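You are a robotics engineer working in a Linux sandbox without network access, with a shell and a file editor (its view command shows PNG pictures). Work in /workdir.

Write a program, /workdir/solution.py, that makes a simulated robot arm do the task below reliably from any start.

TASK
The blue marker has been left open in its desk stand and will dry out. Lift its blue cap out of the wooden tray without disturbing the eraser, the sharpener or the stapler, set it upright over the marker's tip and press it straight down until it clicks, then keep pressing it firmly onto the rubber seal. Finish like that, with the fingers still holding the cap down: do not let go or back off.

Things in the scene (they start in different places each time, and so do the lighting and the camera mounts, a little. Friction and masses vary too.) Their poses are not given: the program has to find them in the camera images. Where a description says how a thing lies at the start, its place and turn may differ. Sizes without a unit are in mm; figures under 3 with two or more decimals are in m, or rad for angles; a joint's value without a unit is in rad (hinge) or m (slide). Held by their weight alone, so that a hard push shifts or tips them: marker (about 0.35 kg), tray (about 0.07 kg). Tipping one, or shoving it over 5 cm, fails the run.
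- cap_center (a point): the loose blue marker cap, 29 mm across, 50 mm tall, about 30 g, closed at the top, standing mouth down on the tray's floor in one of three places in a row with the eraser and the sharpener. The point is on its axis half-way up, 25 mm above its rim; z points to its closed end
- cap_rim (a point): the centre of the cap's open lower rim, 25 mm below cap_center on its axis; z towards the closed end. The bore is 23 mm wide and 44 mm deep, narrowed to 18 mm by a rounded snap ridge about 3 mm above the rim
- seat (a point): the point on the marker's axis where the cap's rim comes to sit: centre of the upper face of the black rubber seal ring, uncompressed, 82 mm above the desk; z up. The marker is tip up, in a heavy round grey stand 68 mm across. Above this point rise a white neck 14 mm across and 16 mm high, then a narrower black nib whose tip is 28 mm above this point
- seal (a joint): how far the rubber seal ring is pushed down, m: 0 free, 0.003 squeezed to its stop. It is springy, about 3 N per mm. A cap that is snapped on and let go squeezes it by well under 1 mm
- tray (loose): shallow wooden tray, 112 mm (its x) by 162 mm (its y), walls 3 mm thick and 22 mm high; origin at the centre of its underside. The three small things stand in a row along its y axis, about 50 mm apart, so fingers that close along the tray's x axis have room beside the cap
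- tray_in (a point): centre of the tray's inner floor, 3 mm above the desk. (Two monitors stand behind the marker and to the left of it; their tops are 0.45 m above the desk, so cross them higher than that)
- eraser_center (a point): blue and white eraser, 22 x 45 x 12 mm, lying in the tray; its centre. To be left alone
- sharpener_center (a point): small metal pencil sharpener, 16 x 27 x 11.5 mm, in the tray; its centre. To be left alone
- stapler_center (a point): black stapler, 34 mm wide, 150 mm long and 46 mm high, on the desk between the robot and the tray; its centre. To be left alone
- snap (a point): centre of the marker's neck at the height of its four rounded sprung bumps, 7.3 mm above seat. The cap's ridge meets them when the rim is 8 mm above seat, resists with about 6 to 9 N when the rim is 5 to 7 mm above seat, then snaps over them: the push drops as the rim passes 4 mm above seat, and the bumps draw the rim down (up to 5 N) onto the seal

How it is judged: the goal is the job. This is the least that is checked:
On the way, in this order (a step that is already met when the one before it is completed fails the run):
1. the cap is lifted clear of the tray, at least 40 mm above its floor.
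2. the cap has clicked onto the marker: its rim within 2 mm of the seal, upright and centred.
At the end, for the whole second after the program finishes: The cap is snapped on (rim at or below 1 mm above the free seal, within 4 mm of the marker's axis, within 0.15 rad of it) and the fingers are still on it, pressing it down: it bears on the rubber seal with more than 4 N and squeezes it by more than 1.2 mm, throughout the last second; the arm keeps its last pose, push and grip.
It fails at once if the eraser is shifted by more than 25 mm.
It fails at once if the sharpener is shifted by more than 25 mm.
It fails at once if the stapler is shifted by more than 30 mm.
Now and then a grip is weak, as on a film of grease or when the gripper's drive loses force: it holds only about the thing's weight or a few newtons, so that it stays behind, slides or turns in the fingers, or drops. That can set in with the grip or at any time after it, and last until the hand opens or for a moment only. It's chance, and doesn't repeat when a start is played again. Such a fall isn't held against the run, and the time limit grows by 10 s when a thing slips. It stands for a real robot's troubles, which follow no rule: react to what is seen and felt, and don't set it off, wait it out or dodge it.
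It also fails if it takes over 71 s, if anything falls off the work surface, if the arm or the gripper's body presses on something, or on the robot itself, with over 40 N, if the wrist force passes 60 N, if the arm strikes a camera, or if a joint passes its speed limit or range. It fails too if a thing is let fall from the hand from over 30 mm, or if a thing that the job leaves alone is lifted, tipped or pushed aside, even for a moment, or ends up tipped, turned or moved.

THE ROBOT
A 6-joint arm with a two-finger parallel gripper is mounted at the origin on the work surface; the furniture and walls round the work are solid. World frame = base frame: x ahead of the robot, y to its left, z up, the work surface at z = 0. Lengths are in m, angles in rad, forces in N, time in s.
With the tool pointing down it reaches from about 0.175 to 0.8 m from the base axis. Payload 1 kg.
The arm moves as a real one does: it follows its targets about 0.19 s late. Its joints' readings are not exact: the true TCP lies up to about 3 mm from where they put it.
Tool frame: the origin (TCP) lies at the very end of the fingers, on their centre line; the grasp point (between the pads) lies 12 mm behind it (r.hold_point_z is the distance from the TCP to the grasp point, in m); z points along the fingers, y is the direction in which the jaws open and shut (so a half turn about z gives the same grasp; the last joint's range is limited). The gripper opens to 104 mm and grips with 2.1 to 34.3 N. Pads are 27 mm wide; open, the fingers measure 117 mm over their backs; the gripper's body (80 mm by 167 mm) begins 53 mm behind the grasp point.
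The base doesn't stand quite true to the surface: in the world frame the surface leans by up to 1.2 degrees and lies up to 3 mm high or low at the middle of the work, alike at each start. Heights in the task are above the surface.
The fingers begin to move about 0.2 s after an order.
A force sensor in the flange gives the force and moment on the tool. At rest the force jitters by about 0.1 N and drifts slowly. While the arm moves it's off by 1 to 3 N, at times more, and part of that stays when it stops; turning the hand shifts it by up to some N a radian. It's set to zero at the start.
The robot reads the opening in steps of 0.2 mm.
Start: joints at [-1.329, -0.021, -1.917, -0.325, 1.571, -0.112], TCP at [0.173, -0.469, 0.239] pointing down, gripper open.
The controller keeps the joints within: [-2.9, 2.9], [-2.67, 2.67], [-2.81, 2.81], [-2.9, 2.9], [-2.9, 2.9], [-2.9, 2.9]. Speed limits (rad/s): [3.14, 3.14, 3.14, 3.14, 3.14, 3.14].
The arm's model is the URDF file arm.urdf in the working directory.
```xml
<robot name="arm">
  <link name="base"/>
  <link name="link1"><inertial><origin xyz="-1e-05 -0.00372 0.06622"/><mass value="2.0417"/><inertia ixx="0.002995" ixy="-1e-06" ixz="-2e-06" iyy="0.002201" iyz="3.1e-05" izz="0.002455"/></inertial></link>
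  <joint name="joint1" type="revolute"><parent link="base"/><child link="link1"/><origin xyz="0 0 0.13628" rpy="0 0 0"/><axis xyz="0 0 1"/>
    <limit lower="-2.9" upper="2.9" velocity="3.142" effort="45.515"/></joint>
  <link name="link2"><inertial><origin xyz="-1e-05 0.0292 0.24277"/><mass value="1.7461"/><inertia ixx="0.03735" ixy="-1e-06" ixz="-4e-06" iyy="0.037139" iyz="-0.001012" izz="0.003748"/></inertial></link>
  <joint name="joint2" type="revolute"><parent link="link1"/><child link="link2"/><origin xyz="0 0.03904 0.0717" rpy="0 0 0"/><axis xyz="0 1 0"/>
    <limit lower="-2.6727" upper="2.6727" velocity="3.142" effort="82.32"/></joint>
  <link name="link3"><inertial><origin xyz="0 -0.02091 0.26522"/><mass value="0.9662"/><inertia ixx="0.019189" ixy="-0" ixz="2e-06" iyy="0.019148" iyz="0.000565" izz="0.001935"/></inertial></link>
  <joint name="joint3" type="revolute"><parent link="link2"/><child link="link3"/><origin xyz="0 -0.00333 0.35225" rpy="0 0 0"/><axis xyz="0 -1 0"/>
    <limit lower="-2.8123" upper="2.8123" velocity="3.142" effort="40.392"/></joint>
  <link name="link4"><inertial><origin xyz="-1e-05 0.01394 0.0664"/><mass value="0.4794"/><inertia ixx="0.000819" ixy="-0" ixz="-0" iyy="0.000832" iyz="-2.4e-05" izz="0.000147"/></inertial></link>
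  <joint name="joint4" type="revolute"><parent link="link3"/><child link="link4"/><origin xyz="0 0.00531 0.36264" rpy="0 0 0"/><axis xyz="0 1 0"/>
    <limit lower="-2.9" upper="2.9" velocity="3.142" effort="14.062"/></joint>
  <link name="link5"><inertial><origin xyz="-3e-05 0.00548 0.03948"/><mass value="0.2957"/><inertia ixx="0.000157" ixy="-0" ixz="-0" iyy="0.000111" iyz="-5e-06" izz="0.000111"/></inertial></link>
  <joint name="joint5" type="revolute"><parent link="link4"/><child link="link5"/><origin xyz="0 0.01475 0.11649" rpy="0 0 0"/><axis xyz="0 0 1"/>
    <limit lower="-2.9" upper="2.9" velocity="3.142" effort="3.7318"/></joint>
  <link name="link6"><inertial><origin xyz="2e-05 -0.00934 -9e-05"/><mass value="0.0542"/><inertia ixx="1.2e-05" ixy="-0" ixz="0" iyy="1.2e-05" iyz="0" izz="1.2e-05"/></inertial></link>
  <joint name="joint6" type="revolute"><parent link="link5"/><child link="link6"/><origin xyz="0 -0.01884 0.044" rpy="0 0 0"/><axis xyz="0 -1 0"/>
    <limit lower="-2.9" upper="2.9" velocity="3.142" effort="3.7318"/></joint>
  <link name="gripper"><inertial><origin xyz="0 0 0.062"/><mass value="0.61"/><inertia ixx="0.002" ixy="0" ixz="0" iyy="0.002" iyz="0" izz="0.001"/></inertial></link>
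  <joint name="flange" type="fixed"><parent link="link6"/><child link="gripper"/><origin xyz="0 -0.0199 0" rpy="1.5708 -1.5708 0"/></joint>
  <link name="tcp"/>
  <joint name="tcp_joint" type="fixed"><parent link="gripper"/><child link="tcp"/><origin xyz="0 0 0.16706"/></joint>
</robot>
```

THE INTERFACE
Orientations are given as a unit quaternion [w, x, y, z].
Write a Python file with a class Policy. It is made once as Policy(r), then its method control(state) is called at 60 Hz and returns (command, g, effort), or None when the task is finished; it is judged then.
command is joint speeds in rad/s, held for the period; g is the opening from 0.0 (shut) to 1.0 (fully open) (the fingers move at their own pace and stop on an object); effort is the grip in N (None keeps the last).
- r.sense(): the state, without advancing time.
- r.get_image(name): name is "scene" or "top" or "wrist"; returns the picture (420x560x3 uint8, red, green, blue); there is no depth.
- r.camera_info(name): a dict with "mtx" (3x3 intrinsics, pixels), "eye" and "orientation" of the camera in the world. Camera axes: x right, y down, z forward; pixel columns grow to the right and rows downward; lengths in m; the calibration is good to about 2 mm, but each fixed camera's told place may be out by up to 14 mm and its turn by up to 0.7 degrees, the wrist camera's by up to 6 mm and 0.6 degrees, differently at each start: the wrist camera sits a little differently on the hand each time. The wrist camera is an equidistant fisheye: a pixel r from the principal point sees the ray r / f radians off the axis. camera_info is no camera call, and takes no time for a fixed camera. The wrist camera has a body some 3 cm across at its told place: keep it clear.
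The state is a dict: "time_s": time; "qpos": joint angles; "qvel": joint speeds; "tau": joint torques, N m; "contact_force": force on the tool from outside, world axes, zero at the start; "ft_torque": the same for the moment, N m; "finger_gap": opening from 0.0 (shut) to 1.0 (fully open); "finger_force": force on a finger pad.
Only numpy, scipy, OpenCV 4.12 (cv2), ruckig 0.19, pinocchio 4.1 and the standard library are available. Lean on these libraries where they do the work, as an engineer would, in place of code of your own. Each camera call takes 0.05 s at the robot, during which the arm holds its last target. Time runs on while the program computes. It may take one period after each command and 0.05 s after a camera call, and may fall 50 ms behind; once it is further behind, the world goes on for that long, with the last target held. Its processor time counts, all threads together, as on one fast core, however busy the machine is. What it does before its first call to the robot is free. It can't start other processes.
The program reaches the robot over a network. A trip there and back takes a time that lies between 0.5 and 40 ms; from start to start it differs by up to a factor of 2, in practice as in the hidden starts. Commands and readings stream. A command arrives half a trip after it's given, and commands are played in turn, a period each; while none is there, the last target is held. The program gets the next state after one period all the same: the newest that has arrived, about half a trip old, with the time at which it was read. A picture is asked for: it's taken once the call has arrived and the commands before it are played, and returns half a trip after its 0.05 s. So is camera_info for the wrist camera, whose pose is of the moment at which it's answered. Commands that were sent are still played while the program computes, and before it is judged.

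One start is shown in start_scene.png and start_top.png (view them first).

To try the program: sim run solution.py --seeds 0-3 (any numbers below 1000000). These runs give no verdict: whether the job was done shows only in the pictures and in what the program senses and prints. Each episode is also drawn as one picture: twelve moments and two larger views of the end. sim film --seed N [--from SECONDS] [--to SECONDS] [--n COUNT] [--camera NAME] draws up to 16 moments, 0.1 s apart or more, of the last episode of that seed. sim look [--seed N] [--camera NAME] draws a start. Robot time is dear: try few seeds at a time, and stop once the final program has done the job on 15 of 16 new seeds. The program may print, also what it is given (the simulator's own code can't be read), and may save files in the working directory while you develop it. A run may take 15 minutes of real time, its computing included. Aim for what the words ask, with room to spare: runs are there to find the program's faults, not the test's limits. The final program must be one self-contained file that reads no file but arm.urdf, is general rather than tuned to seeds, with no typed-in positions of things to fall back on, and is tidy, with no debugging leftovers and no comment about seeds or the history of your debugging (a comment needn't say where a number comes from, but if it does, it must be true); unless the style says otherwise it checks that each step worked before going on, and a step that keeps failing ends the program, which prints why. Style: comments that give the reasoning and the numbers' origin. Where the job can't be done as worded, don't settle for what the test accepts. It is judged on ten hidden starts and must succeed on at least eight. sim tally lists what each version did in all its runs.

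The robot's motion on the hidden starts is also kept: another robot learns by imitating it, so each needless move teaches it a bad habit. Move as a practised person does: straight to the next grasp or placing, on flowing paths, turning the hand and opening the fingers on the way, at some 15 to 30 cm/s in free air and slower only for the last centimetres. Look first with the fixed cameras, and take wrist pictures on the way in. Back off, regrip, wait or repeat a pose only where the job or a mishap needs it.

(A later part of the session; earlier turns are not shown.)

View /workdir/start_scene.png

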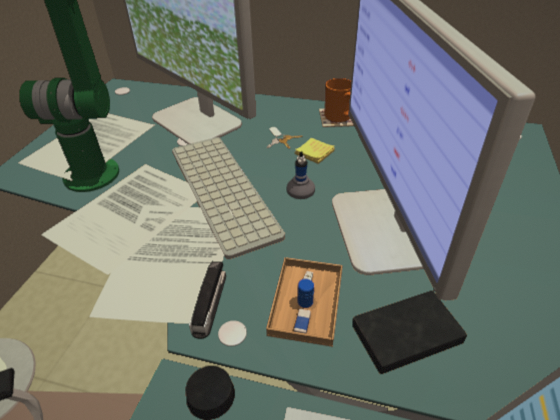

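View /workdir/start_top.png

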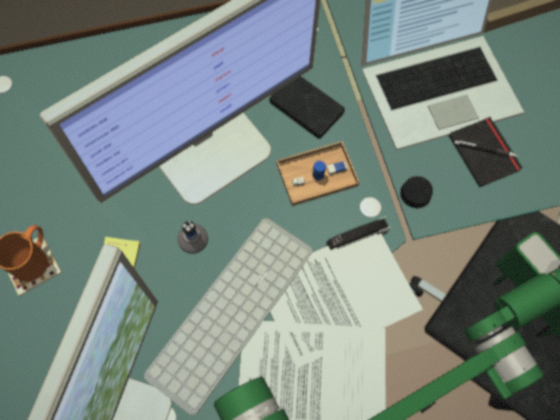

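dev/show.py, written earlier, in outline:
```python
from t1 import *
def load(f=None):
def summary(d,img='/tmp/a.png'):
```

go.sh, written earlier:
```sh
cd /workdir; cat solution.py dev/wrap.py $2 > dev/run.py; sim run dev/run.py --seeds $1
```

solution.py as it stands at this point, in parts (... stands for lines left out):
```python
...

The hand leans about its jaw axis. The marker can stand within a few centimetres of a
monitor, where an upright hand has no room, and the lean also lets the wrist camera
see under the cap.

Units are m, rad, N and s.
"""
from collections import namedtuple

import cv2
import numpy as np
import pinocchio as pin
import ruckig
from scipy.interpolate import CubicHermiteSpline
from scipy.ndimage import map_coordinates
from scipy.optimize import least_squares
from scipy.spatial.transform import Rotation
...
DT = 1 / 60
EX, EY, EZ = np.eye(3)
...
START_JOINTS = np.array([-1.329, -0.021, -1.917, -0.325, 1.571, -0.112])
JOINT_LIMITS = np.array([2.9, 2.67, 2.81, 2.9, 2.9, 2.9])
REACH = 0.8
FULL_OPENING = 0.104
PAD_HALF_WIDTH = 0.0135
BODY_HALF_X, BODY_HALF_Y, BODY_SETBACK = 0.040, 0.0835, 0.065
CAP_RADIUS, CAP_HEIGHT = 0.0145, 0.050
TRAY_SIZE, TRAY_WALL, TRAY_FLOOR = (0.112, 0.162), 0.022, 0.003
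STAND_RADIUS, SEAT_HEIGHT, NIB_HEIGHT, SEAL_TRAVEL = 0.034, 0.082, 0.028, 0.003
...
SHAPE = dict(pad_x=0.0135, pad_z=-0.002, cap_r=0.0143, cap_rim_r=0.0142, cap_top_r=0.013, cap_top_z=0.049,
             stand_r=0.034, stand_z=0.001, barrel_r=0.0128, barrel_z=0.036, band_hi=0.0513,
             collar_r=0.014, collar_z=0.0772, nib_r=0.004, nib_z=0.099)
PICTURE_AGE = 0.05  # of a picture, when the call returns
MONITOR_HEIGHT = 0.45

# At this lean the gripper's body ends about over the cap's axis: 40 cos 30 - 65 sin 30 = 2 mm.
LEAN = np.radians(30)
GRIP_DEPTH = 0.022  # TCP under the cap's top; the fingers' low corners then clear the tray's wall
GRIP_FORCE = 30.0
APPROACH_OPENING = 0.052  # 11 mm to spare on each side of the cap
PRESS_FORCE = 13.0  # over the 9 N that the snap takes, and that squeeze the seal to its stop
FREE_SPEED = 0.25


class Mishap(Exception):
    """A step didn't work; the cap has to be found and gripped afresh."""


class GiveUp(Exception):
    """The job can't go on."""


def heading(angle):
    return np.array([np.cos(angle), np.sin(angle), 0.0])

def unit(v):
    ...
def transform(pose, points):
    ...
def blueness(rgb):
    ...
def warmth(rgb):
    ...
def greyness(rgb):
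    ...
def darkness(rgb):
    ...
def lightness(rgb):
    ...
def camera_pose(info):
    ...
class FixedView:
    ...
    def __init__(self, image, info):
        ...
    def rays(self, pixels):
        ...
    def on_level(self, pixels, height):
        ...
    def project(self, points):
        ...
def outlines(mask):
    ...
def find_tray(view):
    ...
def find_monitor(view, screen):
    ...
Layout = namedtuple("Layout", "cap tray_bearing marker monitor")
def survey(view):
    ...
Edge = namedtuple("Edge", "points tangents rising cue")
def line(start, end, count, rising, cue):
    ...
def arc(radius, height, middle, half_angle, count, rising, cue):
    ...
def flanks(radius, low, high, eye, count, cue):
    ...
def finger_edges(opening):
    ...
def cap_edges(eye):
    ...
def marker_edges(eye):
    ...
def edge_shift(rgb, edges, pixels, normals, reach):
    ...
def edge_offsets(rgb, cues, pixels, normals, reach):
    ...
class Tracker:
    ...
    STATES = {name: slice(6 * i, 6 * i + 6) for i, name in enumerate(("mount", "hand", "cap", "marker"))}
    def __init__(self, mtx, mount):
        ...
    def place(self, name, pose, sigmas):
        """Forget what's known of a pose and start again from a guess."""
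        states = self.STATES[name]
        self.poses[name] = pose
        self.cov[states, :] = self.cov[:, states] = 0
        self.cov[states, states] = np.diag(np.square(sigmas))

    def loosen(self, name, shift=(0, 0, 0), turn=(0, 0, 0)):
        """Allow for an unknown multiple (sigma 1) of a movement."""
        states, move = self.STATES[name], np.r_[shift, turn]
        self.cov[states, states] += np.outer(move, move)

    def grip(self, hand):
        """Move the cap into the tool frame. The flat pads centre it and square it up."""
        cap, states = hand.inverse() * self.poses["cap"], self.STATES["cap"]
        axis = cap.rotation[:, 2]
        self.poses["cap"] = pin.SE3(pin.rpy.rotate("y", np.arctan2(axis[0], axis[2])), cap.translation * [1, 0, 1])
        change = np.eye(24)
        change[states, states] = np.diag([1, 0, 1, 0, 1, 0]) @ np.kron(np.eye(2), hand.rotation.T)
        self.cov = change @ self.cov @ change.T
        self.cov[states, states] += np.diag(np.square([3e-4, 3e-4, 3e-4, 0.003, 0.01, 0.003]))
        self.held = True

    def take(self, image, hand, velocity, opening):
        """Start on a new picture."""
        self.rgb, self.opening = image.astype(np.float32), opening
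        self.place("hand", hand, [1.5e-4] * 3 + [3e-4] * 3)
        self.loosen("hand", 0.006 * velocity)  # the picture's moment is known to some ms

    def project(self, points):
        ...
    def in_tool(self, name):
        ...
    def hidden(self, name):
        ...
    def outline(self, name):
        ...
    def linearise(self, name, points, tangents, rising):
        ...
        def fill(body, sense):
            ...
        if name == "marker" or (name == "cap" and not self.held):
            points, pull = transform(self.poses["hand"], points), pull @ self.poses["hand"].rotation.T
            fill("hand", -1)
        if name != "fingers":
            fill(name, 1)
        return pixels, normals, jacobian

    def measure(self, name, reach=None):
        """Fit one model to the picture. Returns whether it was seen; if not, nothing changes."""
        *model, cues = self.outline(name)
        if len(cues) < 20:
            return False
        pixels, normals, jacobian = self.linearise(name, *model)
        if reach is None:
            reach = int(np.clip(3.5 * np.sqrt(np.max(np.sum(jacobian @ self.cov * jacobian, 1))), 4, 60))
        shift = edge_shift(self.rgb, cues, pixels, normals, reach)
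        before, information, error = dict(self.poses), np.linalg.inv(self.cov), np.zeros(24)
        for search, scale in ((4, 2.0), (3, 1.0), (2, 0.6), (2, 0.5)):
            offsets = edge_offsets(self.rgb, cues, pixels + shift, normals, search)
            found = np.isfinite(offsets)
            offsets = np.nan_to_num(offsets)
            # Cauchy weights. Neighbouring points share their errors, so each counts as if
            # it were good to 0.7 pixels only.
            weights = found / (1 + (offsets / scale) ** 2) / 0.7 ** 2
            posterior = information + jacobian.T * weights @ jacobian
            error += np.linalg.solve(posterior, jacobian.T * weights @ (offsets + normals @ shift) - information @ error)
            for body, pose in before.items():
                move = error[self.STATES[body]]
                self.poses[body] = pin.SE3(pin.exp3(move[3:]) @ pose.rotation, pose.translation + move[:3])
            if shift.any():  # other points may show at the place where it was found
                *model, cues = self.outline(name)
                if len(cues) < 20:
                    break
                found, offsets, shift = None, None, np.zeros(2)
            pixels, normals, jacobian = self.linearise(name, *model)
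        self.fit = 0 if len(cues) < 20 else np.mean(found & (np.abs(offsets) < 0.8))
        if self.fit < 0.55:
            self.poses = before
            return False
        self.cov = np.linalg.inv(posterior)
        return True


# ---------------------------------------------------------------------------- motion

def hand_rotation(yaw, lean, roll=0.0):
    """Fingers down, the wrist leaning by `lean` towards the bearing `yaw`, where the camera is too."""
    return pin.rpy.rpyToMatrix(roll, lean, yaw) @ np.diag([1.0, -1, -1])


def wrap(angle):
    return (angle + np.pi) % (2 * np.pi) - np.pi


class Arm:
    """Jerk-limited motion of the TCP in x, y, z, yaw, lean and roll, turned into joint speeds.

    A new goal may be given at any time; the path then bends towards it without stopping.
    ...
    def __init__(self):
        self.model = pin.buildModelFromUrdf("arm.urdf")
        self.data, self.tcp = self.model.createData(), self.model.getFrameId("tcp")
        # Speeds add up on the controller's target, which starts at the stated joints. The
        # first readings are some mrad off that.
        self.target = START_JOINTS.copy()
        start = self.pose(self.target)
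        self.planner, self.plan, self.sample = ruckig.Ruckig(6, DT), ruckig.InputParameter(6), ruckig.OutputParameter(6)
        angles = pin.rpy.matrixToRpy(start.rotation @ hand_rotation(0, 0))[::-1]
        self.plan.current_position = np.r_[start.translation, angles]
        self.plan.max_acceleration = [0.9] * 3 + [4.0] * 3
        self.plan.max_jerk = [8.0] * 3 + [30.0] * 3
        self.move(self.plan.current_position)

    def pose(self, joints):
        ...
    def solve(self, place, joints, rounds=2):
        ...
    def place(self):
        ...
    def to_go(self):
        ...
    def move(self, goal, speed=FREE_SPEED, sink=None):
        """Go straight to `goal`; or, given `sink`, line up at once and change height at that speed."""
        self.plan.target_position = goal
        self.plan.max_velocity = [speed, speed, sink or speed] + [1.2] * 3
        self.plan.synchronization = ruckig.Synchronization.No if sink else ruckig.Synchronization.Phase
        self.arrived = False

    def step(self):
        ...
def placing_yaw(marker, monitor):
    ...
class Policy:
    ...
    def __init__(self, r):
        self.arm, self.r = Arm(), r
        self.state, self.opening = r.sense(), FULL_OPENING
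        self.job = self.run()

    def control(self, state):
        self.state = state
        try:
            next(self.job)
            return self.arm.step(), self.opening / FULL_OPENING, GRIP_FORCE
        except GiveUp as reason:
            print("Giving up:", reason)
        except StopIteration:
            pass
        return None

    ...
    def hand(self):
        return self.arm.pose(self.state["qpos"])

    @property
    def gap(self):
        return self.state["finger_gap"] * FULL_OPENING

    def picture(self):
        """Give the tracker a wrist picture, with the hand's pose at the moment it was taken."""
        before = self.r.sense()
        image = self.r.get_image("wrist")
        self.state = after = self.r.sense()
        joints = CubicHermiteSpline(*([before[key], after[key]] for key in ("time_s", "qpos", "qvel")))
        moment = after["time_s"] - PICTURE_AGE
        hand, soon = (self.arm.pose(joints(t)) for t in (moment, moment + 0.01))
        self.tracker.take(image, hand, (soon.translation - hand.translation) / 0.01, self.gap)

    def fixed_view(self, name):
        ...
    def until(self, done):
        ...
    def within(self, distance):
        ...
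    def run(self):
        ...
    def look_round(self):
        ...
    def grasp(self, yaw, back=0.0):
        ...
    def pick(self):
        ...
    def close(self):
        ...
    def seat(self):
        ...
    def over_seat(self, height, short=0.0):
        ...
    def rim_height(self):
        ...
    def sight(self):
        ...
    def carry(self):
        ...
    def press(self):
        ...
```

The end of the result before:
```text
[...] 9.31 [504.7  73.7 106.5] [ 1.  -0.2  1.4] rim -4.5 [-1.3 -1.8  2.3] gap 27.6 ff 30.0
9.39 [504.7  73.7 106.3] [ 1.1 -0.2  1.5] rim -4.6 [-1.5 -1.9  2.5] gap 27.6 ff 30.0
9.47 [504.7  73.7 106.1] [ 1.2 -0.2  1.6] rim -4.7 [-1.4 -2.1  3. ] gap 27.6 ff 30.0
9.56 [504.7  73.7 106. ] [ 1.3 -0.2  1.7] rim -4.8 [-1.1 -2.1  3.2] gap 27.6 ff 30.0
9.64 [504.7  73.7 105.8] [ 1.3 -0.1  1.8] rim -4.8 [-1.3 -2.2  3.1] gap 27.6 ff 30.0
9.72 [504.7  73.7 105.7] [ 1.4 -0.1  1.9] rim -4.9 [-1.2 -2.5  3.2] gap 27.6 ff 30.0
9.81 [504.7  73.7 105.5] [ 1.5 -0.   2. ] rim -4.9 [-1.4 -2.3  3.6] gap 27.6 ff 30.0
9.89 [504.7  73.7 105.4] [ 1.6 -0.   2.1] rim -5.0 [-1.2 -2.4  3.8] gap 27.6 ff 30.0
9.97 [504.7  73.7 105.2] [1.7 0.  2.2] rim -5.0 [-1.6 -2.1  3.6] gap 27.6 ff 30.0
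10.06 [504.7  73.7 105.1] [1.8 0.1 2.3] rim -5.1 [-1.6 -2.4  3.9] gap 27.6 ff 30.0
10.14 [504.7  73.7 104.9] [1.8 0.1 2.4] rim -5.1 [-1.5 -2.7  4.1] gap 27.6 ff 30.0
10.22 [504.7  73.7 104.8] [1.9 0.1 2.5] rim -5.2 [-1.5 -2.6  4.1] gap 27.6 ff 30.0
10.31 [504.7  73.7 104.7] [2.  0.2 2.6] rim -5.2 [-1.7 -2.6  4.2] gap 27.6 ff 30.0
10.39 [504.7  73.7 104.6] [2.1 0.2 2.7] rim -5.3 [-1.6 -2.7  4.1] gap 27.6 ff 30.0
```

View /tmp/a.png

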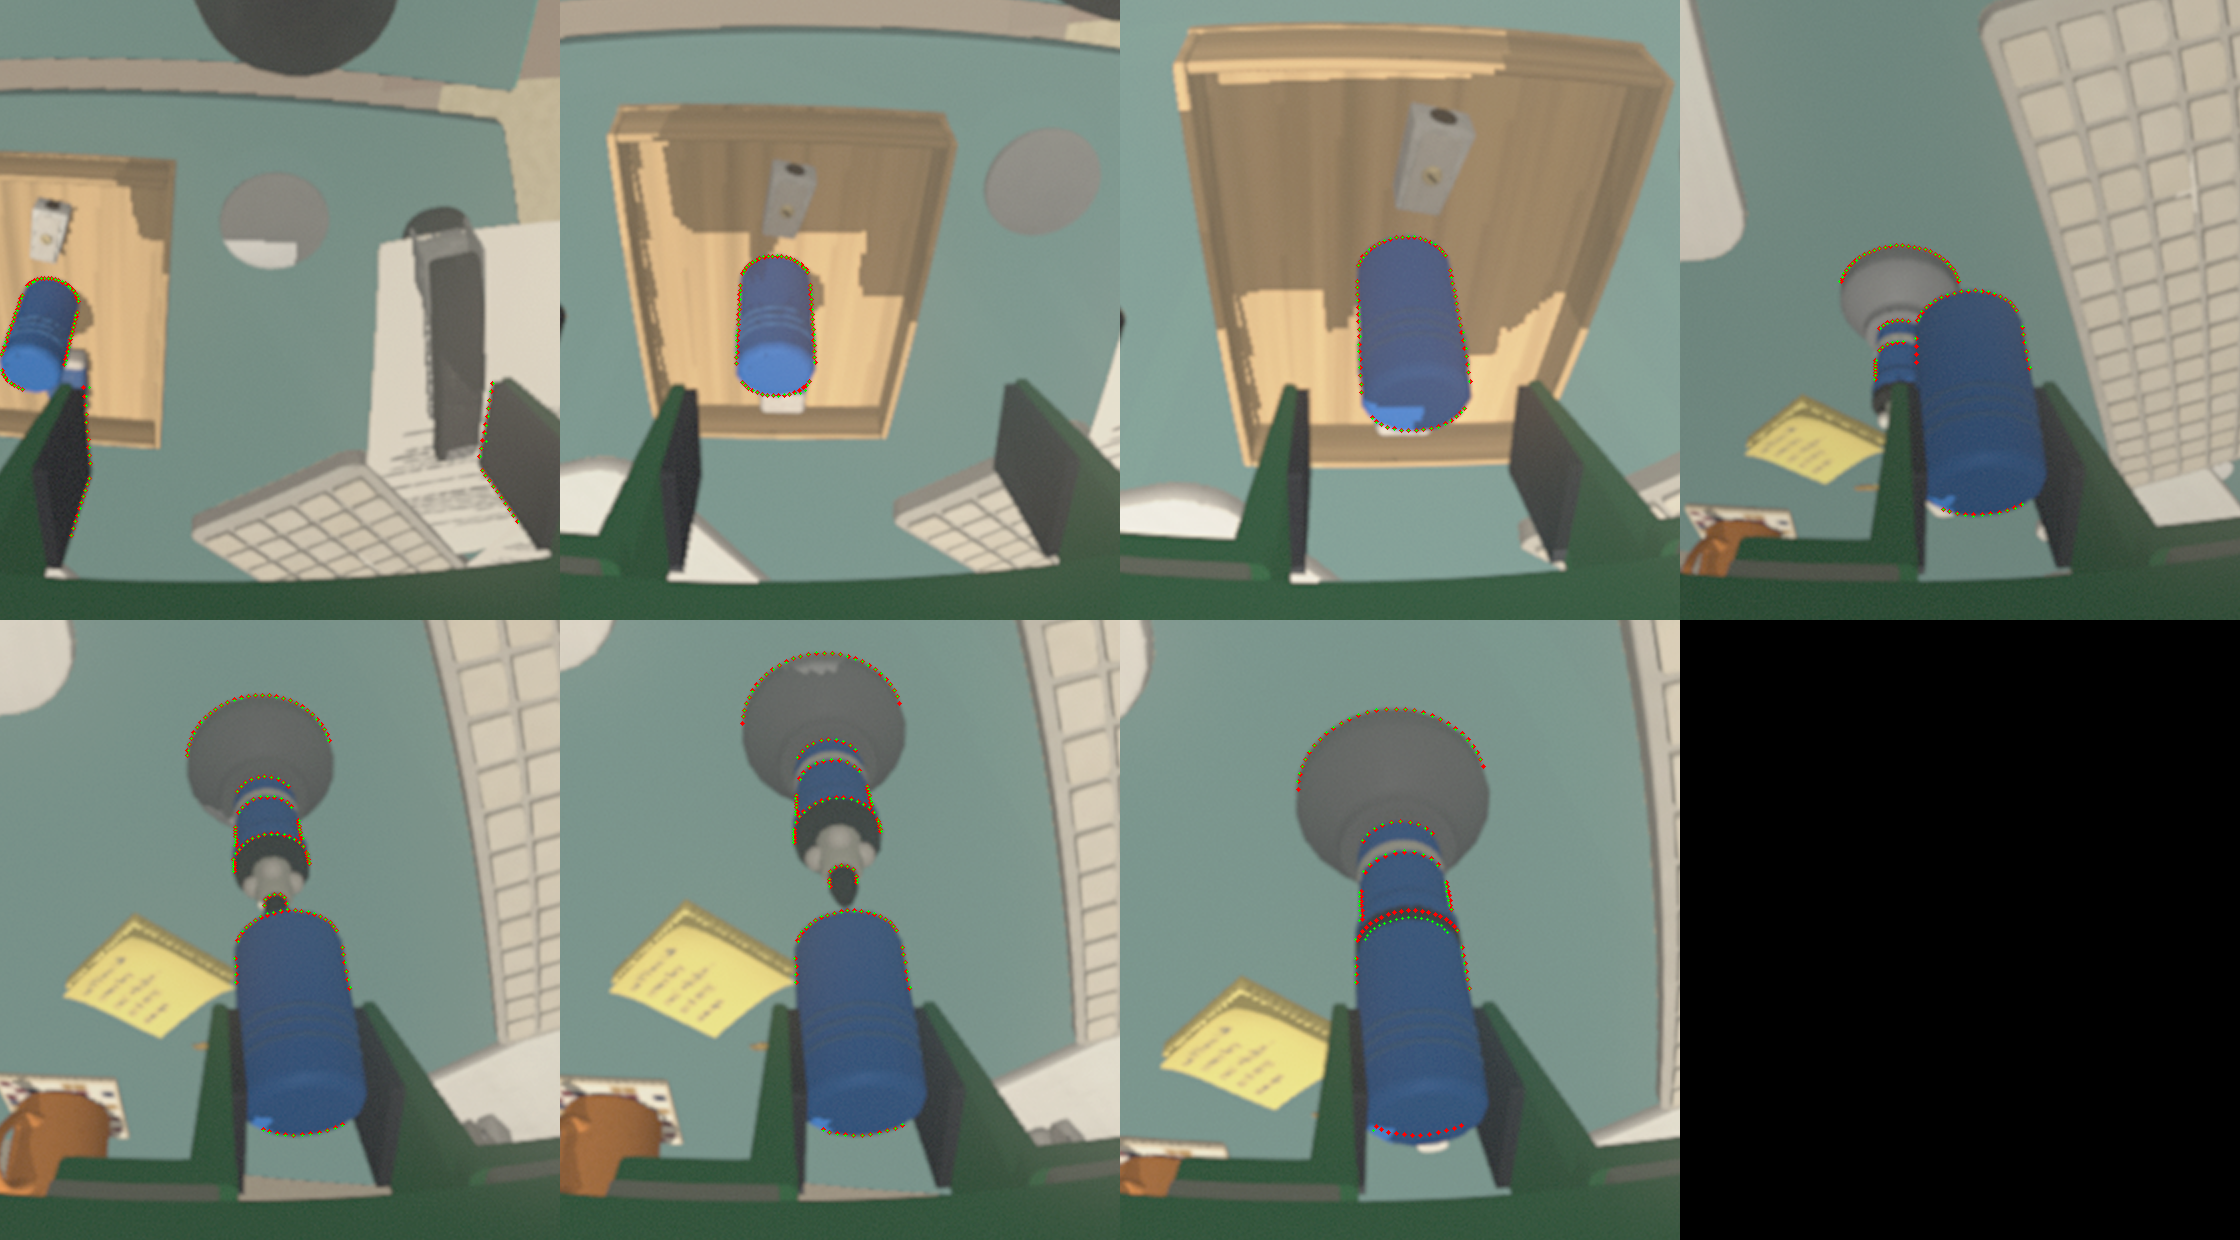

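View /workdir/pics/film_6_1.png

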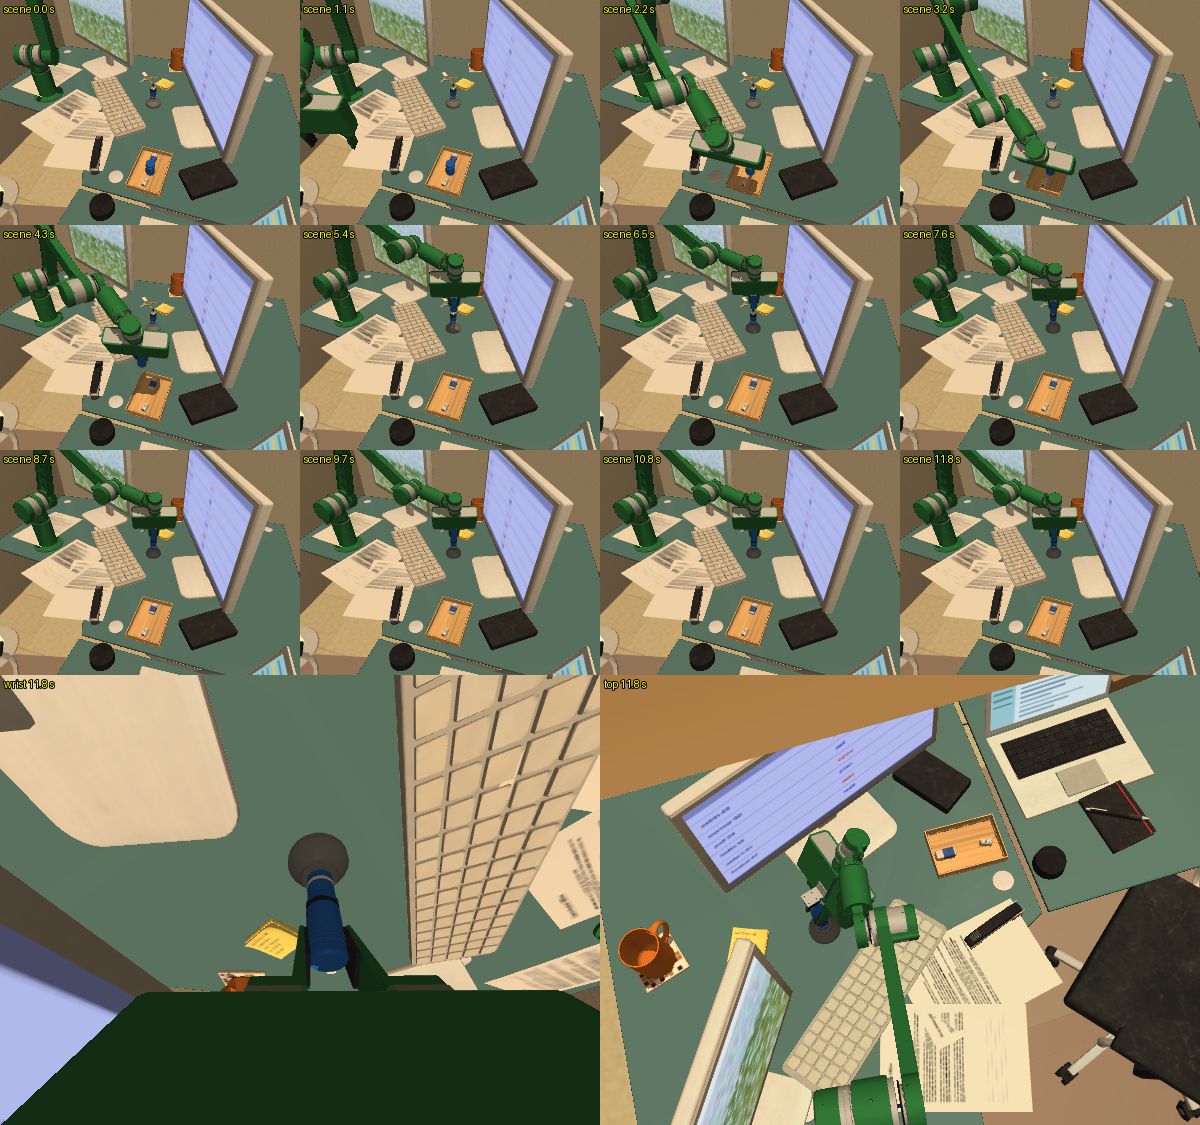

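```bash
cd /workdir/dev; cat > t3.py <<'E'
from show import *
d=load(sys.argv[1] if len(sys.argv)>1 else None);A=S.Arm();q=A.target
for i,(st,pl,op,rim) in enumerate(d['log']):
    q=A.solve(pl,q)
    if st['time_s']>7.5 and i%10==0:
        J=pin.computeFrameJacobian(A.model,A.data,q,A.tcp,pin.LOCAL_WORLD_ALIGNED)
        print('%.2f'%st['time_s'],((st['qpos']-q)*1e3).round(1),st['tau'].round(2),st['contact_force'].round(1),st['ft_torque'].round(2))
print(J[2])
for st,pl,op,rim in d['log']:
    if 3.35<st['time_s']<3.8 or 7.68<st['time_s']<7.85: print(round(st['time_s'],3),round(st['finger_gap']*104,2),round(st['finger_force'],2))
E
python t3.py; cd ..; sim tally
```

```text
7.64 [ 0.2 -8.7  6.1 14.4 -0.1  0.2] [ 0.44 -8.85  6.9  -1.93  0.21  0.07] [ 0.  -1.8 -3.4] [-0.21 -0.07  0.  ]
7.81 [-0.3 -9.1  6.  14.7  0.2  0.6] [ 0.48 -8.19  6.73 -2.02  0.22  0.03] [-1.1 -1.6 -0.5] [-0.07  0.28  0.12]
7.97 [-1.5 -7.3  6.7  7.1  7.   0.6] [ 0.7  -5.74  4.69 -1.45 -0.14 -0.  ] [-1.4 -2.   4.3] [0.36 0.46 0.17]
8.14 [-0.5 -3.2  4.3  0.7  5.6 -0.7] [ 0.59 -7.61  5.31 -1.33 -0.07  0.01] [ 1.5 -1.4 -0.4] [ 0.02 -0.19 -0.08]
8.31 [-1.1 -0.6  0.3  2.5 -1.1  1.7] [ 0.62 -8.49  6.79 -1.95  0.28 -0.02] [-0.7 -1.2 -2. ] [-0.11  0.1   0.07]
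8.47 [-0.7 -0.9  0.9  2.  -1.   1.2] [ 0.62 -8.28  6.71 -1.89  0.34 -0.08] [-0.5 -1.9 -2.2] [-0.17  0.11  0.06]
8.64 [-0.6 -1.1  1.5  1.7 -0.3  0.7] [ 0.62 -8.1   6.38 -1.86  0.29 -0.08] [-1.  -1.9 -1.3] [-0.13  0.13  0.09]
8.81 [-0.6 -1.2  1.8  1.5  0.1  0.5] [ 0.62 -7.78  6.06 -1.8   0.26 -0.08] [-0.8 -1.6 -0.6] [-0.07  0.19  0.09]
8.97 [-0.6 -1.2  1.9  1.1  0.6  0.4] [ 0.62 -7.35  5.74 -1.7   0.18 -0.08] [-1.5 -1.9  0.2] [-0.01  0.23  0.1 ]
9.14 [-0.7 -1.2  1.9  0.9  1.   0.3] [ 0.62 -6.9   5.4  -1.59  0.09 -0.09] [-1.  -1.7  1.5] [0.07 0.28 0.11]
9.31 [-0.6 -1.2  2.   0.6  1.2  0.3] [ 0.62 -6.52  5.12 -1.54  0.04 -0.08] [-1.3 -1.8  2.3] [0.11 0.32 0.13]
9.47 [-0.5 -1.3  2.2  0.3  1.4  0.3] [ 0.65 -6.34  4.98 -1.49  0.03 -0.08] [-1.4 -2.1  3. ] [0.12 0.34 0.14]
9.64 [-0.6 -1.4  2.5 -0.   1.9  0.3] [ 0.66 -6.18  4.86 -1.45  0.03 -0.09] [-1.3 -2.2  3.1] [0.14 0.37 0.13]
9.81 [-0.5 -1.5  2.7 -0.3  2.4  0.3] [ 0.65 -6.04  4.73 -1.4   0.03 -0.08] [-1.4 -2.3  3.6] [0.13 0.36 0.13]
9.97 [-0.6 -1.5  2.8 -0.5  2.9  0.3] [ 0.65 -5.92  4.62 -1.37  0.04 -0.09] [-1.6 -2.1  3.6] [0.15 0.39 0.13]
10.14 [-0.6 -1.6  3.  -0.7  3.5  0.3] [ 0.66 -5.8   4.52 -1.34  0.03 -0.09] [-1.5 -2.7  4.1] [0.13 0.4  0.15]
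10.31 [-0.6 -1.7  3.2 -0.9  4.1  0.3] [ 0.66 -5.69  4.42 -1.31  0.04 -0.09] [-1.7 -2.6  4.2] [0.15 0.4  0.15]
[ 0.     -0.4888  0.3962 -0.1121  0.0875 -0.    ]
3.367 47.24 0.0
3.383 44.0 0.0
3.4 40.38 0.0
3.417 36.38 0.0
3.433 32.0 0.0
3.45 28.76 30.46
3.467 28.76 30.01
3.483 28.76 30.0
3.5 28.76 30.0
3.517 28.76 30.0
3.533 28.76 30.0
3.55 28.76 30.0
3.567 28.76 30.0
3.583 28.76 30.0
3.6 28.76 30.0
3.617 27.62 22.48
3.633 27.81 13.19
3.65 27.81 9.85
3.667 27.81 8.53
3.683 27.81 7.95
3.7 27.81 7.68
3.717 27.81 7.55
3.733 27.81 7.49
3.75 27.81 7.46
3.767 27.81 7.44
3.783 27.81 7.44
7.692 27.81 7.43
7.708 27.81 7.43
7.725 27.81 7.43
7.742 27.81 7.43
7.758 27.81 7.43
7.775 27.81 7.43
7.792 27.81 7.43
7.808 27.62 30.0
7.825 27.62 30.0
7.842 27.62 30.0
version 1, dev/probe.py: 4 runs, on seeds 1-4; peak wrist force 0 N, highest fall 0 mm, largest shift of a thing to be left alone 0 mm
version 2, dev/probe2.py: 1 runs, on seeds 1; peak wrist force 1 N, highest fall 0 mm, largest shift of a thing to be left alone 0 mm
version 3, dev/run.py: 1 runs, on seeds 1; peak wrist force 8 N, highest fall 0 mm, largest shift of a thing to be left alone 0 mm
The program as it stands hasn't run.
```

```bash
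cd /workdir/dev; cat > t4.py <<'E'
from show import *
def ortho(d,m,c,half=.13,z=.005,n=650):
    T=S.Tracker(d['ci_wrist']['mtx'],pin.SE3(m['poses']['mount']));g=np.linspace(half,-half,n)
    X,Y=np.meshgrid(c[0]+g,c[1]+g,indexing='ij');P=np.c_[X.ravel(),Y.ravel(),np.full(X.size,z)]
    u=T.project(S.transform(pin.SE3(m['poses']['hand']).inverse(),P)).reshape(n,n,2).astype('f4')
    return cv2.remap(d['pics'][m['pic']]['im'],u,None,1)
if __name__=='__main__':
  d=load(sys.argv[1] if len(sys.argv)>1 else None);M=[m for m in d['meas'] if m['name']=='marker'];c=M[-1]['poses']['marker'][:3,3]
  a,b=[ortho(d,m,c)[...,1] for m in M[-2:]]
  cv2.imwrite('/tmp/a.png',cv2.resize(np.dstack([a,a,b]),None,fx=2,fy=2))
E
python t4.py
```

View /tmp/a.png

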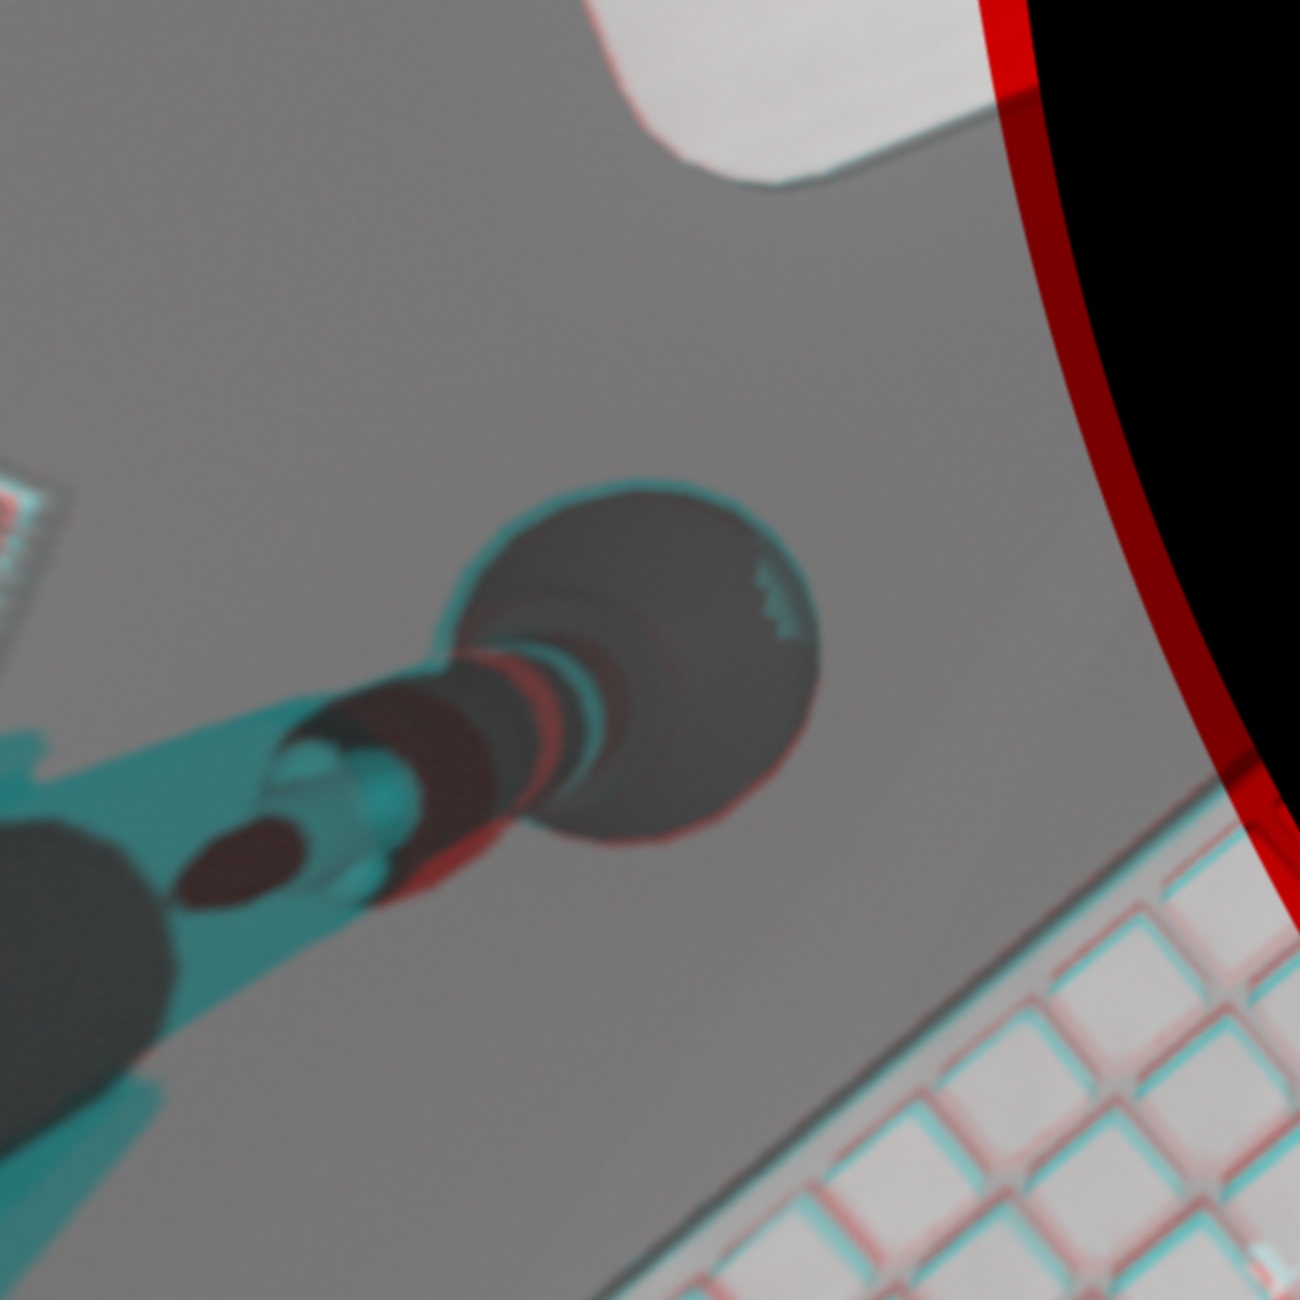

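```bash
cd /workdir; python - <<'E'
s=open('solution.py').read()
s=s.replace('''        self.plan.max_acceleration = [0.9] * 3 + [4.0] * 3
        self.plan.max_jerk = [8.0] * 3 + [30.0] * 3''','''        self.plan.max_acceleration = [0.8] * 3 + [4.0] * 3
        self.plan.max_jerk = [30.0] * 3 + [100.0] * 3  # high enough not to undershoot when slowing''')
s=s.replace('''        self.plan.synchronization = ruckig.Synchronization.No if sink else ruckig.Synchronization.Phase
''','''        together, alone = ruckig.Synchronization.Time, ruckig.Synchronization.No
        self.plan.per_dof_synchronization = [together, together, alone if sink else together] + [together] * 3
''')
s=s.replace('''    def take(self, image''','''    def release(self, hand):
        """Put the cap back into the world, where it may settle a little."""
        self.place("cap", hand * self.poses["cap"], [0.002, 0.002, 0.004, 0.05, 0.05, 0.05])
        self.held = False

    def take(self, image''')
s=s.replace('''    def loosen(self, name, shift=(0, 0, 0), turn=(0, 0, 0)):
        """Allow for an unknown multiple (sigma 1) of a movement."""
        states, move = self.STATES[name], np.r_[shift, turn]
        self.cov[states, states] += np.outer(move, move)
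''','''    def loosen(self, name, sigmas=(0,) * 6, slide=(0, 0, 0)):
        """Allow for a pose having changed: by `sigmas` in each state, and along `slide`."""
        states, slide = self.STATES[name], np.r_[slide, 0, 0, 0]
        self.cov[states, states] += np.diag(np.square(sigmas)) + np.outer(slide, slide)
''')
s=s.replace('''        self.cov[states, states] += np.diag(np.square([3e-4, 3e-4, 3e-4, 0.003, 0.01, 0.003]))
''','''        self.loosen("cap", [3e-4, 3e-4, 3e-4, 0.003, 0.01, 0.003])
''')
s=s.replace('self.loosen("hand", 0.006 * velocity)','self.loosen("hand", slide=0.006 * velocity)')
s=s.replace("def measure(self, name, reach=None):","def measure(self, name):").replace('''        if reach is None:
            reach = int''','''        reach = int''')
s=s.replace('''        self.cov = np.linalg.inv(posterior)
        return True
''','''        self.cov = np.linalg.inv(posterior)
        return True

    def find(self, name):
        """Measure the cap or the marker, and if it isn't where it was, look further round."""
        sigmas, slide = [0.012, 0.012, 0.004, 0.02, 0.02, 0.02], np.zeros(3)
        if name == "cap" and self.held:
            # Between flat pads it can only slide, mostly along its axis, or turn about the jaw axis.
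            sigmas, slide = [0.002, 0, 0.002, 0, 0.1, 0], 0.008 * self.poses["cap"].rotation[:, 2]
            self.loosen(name, slide=slide / 30)
        if self.measure(name):
            return True
        cov = self.cov.copy()
        self.loosen(name, sigmas, slide)
        if self.measure(name):
            return True
        self.cov = cov
        return False
''')
a=s.index("    # Steps\n")
s=s[:a]+'''    def pause(self, seconds, unless=lambda: False):
        end = self.state["time_s"] + seconds
        yield from self.until(lambda: self.state["time_s"] >= end or unless())

    def sight(self, *names):
        """Take a wrist picture; whether all the named things were found in it."""
        self.picture()
        return all([self.tracker.find(name) for name in names])

    # Places for the hand

    @property
    def seat(self):
        return self.tracker.poses["marker"].act(SEAT_HEIGHT * EZ)

    def rim_height(self):
        """Of the held cap over the seat, if it hasn't slid since it was last seen."""
        return self.hand.act(self.tracker.poses["cap"].translation)[2] - self.seat[2]

    def grasp(self, yaw, back=0.0):
        """For gripping the standing cap, drawn `back` along the fingers."""
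        cap = self.tracker.poses["cap"]
        fingers = hand_rotation(yaw, LEAN)[:, 2]
        # The grasp point, between the pads, goes on the cap's axis.
        centre = cap.act(EZ * (CAP_HEIGHT - GRIP_DEPTH - self.r.hold_point_z * fingers[2]))
        return np.r_[centre + (self.r.hold_point_z - back) * fingers, yaw, LEAN, 0]

    def over_seat(self, height, short=0.0):
        """For holding the cap upright with its rim `height` over the seat, or `short` of that."""
        cap = self.tracker.poses["cap"]
        lean = np.arctan2(-cap.rotation[0, 2], -cap.rotation[2, 2])
        rim = self.seat + height * EZ + short * heading(self.yaw)
        return np.r_[rim - hand_rotation(self.yaw, lean) @ cap.translation, self.yaw, lean, 0]

    # Steps

    def run(self):
        self.look_round()
        for _ in range(5):
            try:
                yield from self.pick()
                yield from self.carry()
                yield from self.press()
                return
            except Mishap as mishap:
                print(f"At {self.state['time_s']:.1f} s {mishap}")
                yield from self.recover()
        raise GiveUp("the cap wouldn't go on in five tries")

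    def look_round(self):
        for _ in range(3):
            self.layout = survey(self.fixed_view("scene"))
            if self.layout:
                break
        else:
            raise GiveUp("can't find the tray, the cap and the marker")
        self.yaw = placing_yaw(self.layout.marker, self.layout.monitor)
        info = self.r.camera_info("wrist")
        self.tracker = Tracker(np.array(info["mtx"]), self.hand.inverse() * camera_pose(info))
        for name in ("cap", "marker"):
            # The fixed camera's errors across the desk; the desk's in height and lean.
            guess = pin.SE3(np.eye(3), getattr(self.layout, name))
            self.tracker.place(name, guess, [0.015, 0.015, 0.005, 0.012, 0.012, 0.01])
        self.picture()
        self.tracker.measure("fingers")

    def pick(self):
        # The jaws close across the row, and the hand leans along it, to the robot's right.
        cap, row = self.layout.cap, self.layout.tray_bearing
        yaw = wrap(row + np.pi * (np.cross(cap, heading(row))[2] > 0))
        self.arm.move(self.grasp(yaw, 0.09))
        yield from self.within(0.06)
        self.sight("cap")
        self.tracker.measure("fingers")
        self.opening = APPROACH_OPENING
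        self.arm.move(self.grasp(yaw, 0.05), 0.2)
        yield from self.within(0.012)
        if not self.sight("cap"):
            raise Mishap("the cap isn't where it should be")
        self.arm.move(self.grasp(yaw), 0.1, sink=0.1)
        yield from self.within(0.012)
        self.sight("cap")
        yield from self.close(self.grasp(yaw))

    def close(self, place):
        self.arm.move(place, 0.06, sink=0.06)
        yield from self.until(lambda: self.arm.arrived)
        # The fingers answer 0.2 s late, by when the arm has caught up with its target.
        self.opening = 0.0
        yield from self.pause(1.5, unless=lambda: self.state["finger_force"] > 0.6 * GRIP_FORCE)
        if abs(self.gap - 2 * CAP_RADIUS) > 0.003:
            raise Mishap("the fingers didn't close on the cap")
        self.tracker.grip(self.hand)

    def carry(self):
        # Straight up until the rim is over the tray's wall, then on a rising line to the
        # marker, coming in from the side that the hand leans to, where there's room.
        start = self.arm.place
        self.arm.move(start + np.r_[0.1 * EZ, 0, 0, 0])
        yield from self.until(lambda: self.arm.place[2] > start[2] + 0.025)
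        self.arm.move(self.over_seat(NIB_HEIGHT + 0.04, short=0.06))
        yield from self.within(0.03)
        self.sight("cap", "marker")
        self.arm.move(self.over_seat(NIB_HEIGHT + 0.035), 0.15)
        yield from self.within(0.006)
        for _ in range(4):
            if self.sight("cap", "marker"):
                break
            yield from self.pause(0.3)
        else:
            raise GiveUp("can't make out the cap and the marker in the wrist picture")
        self.arm.move(self.over_seat(NIB_HEIGHT - 0.01), 0.1, sink=0.06)
        yield from self.within(0.018)
        self.sight("cap", "marker")

    def press(self):
        for _ in range(3):
            if (yield from self.push()):
                return
            print(f"At {self.state['time_s']:.1f} s the cap slid in the fingers")
            yield from self.regrip()
        raise GiveUp("the cap keeps sliding in the fingers")

    def push(self):
        """Down through the click onto the seal. Returns False if the cap slides instead."""
        zero, force, sag = self.free_force(), 0.0, np.zeros(2)
        deadline = self.state["time_s"] + 8
        while self.rim_height() > 0.001 or force < PRESS_FORCE:
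            height = self.rim_height()
            force += 0.25 * (self.state["contact_force"][2] - zero - force)
            # The ridge meets the bumps at 8 mm. A force well before that, or twice the
            # snap's, means that the cap has landed on something.
            if force > (6 if height > 0.013 else 19) or self.state["time_s"] > deadline:
                raise Jam
            # The seal's stop, and more than the 3 mm or so that a firmly held cap creeps.
            if height < -SEAL_TRAVEL - 0.007:
                return False
            # The arm gives sideways under the push, which would drag the marker along.
            goal = self.over_seat(-0.03)
            sag = np.clip(sag + 2.0 * DT * (goal[:2] - self.hand.translation[:2]), -0.005, 0.005)
            goal[:2] += sag
            # Slowing as the force builds keeps the arm's lag from overshooting it.
            ceiling = 22 if height > 0.001 else PRESS_FORCE + 3
            self.arm.move(goal, 0.05, sink=np.clip(1e-3 * (ceiling - force), 0.001, 0.025))
            yield from self.pause(DT / 4)
        self.arm.move(self.arm.place, 0.05, sink=0.025)
        yield from self.pause(0.35)
        seen = self.sight("cap")
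        return seen and self.rim_height() < 0 and self.free_force(0.15) - zero > 0.7 * PRESS_FORCE

    def regrip(self):
        """Let the cap sit on the marker, and take hold of it again where it should be held."""
        self.arm.move(self.arm.place, 0.05, sink=0.025)
        self.sight("cap")
        self.tracker.release(self.hand)
        self.opening = APPROACH_OPENING
        yield from self.pause(1.0, unless=lambda: self.gap > 2 * CAP_RADIUS + 0.01)
        self.arm.move(self.grasp(self.yaw), 0.06)
        yield from self.until(lambda: self.arm.arrived)
        if not self.sight("cap"):
            raise Mishap("the cap hasn't stayed on the marker")
        yield from self.close(self.grasp(self.yaw))
        self.sight("cap")

    def recover(self):
        raise GiveUp("no recovery yet")
        yield
'''
s=s.replace('''class GiveUp(Exception):''','''class Jam(Exception):
    """The cap won't go down over the marker."""


class GiveUp(Exception):''')
s=s.replace("from collections import namedtuple","from collections import deque, namedtuple")
s=s.replace('''        self.job = self.run()
''','''        self.forces = deque(maxlen=20)
        self.job = self.run()
''').replace('''        self.state = state
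        try:''','''        self.state = state
        self.forces.append(state["contact_force"][2])
        try:''')
s=s.replace('''    def picture(self):''','''    def free_force(self, seconds=0.3):
        """The upward force, averaged over the last moment."""
        return np.mean(list(self.forces)[-round(seconds / DT):])

    def picture(self):''')
s=s.replace("PRESS_FORCE = 13.0","PRESS_FORCE = 12.0")
open('solution.py','w').write(s)
E
sh dev/go.sh 2-4;  sh dev/go.sh 20; sh dev/go.sh 12
```

```text
seed 2: ran (10.27 s)
  peaks (forces smoothed over 0.04 s; joint_speed as a share of its limit): {'wrist_N': 13.86, 'joint_speed': 0.24}
  printed:
    log /workdir/dev/d/r_221909322.pkl
seed 3: ran (10.24 s)
  peaks (forces smoothed over 0.04 s; joint_speed as a share of its limit): {'wrist_N': 13.95, 'joint_speed': 0.22}
  printed:
    log /workdir/dev/d/r_221905201.pkl
seed 4: ran (10.51 s)
  peaks (forces smoothed over 0.04 s; joint_speed as a share of its limit): {'wrist_N': 14.54, 'joint_speed': 0.22}
  printed:
    log /workdir/dev/d/r_221906492.pkl
seed 2 drawn, picture: /workdir/pics/film_9_2.png
seed 3 drawn, picture: /workdir/pics/film_9_3.png
seed 4 drawn, picture: /workdir/pics/film_9_4.png
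3 run
seed 20: ran (10.22 s)
  peaks (forces smoothed over 0.04 s; joint_speed as a share of its limit): {'wrist_N': 14.46, 'joint_speed': 0.2}
  printed:
    log /workdir/dev/d/r_221934914.pkl
seed 20 drawn, picture: /workdir/pics/film_10_20.png
1 run
seed 12: stopped at 6.22 s: the force at the wrist passed 60 N (6.22 s)
  peaks (forces smoothed over 0.04 s; joint_speed as a share of its limit): {'wrist_N': 60.63, 'joint_speed': 0.36}
seed 12 drawn, picture: /workdir/pics/film_11_12.png
1 run
```

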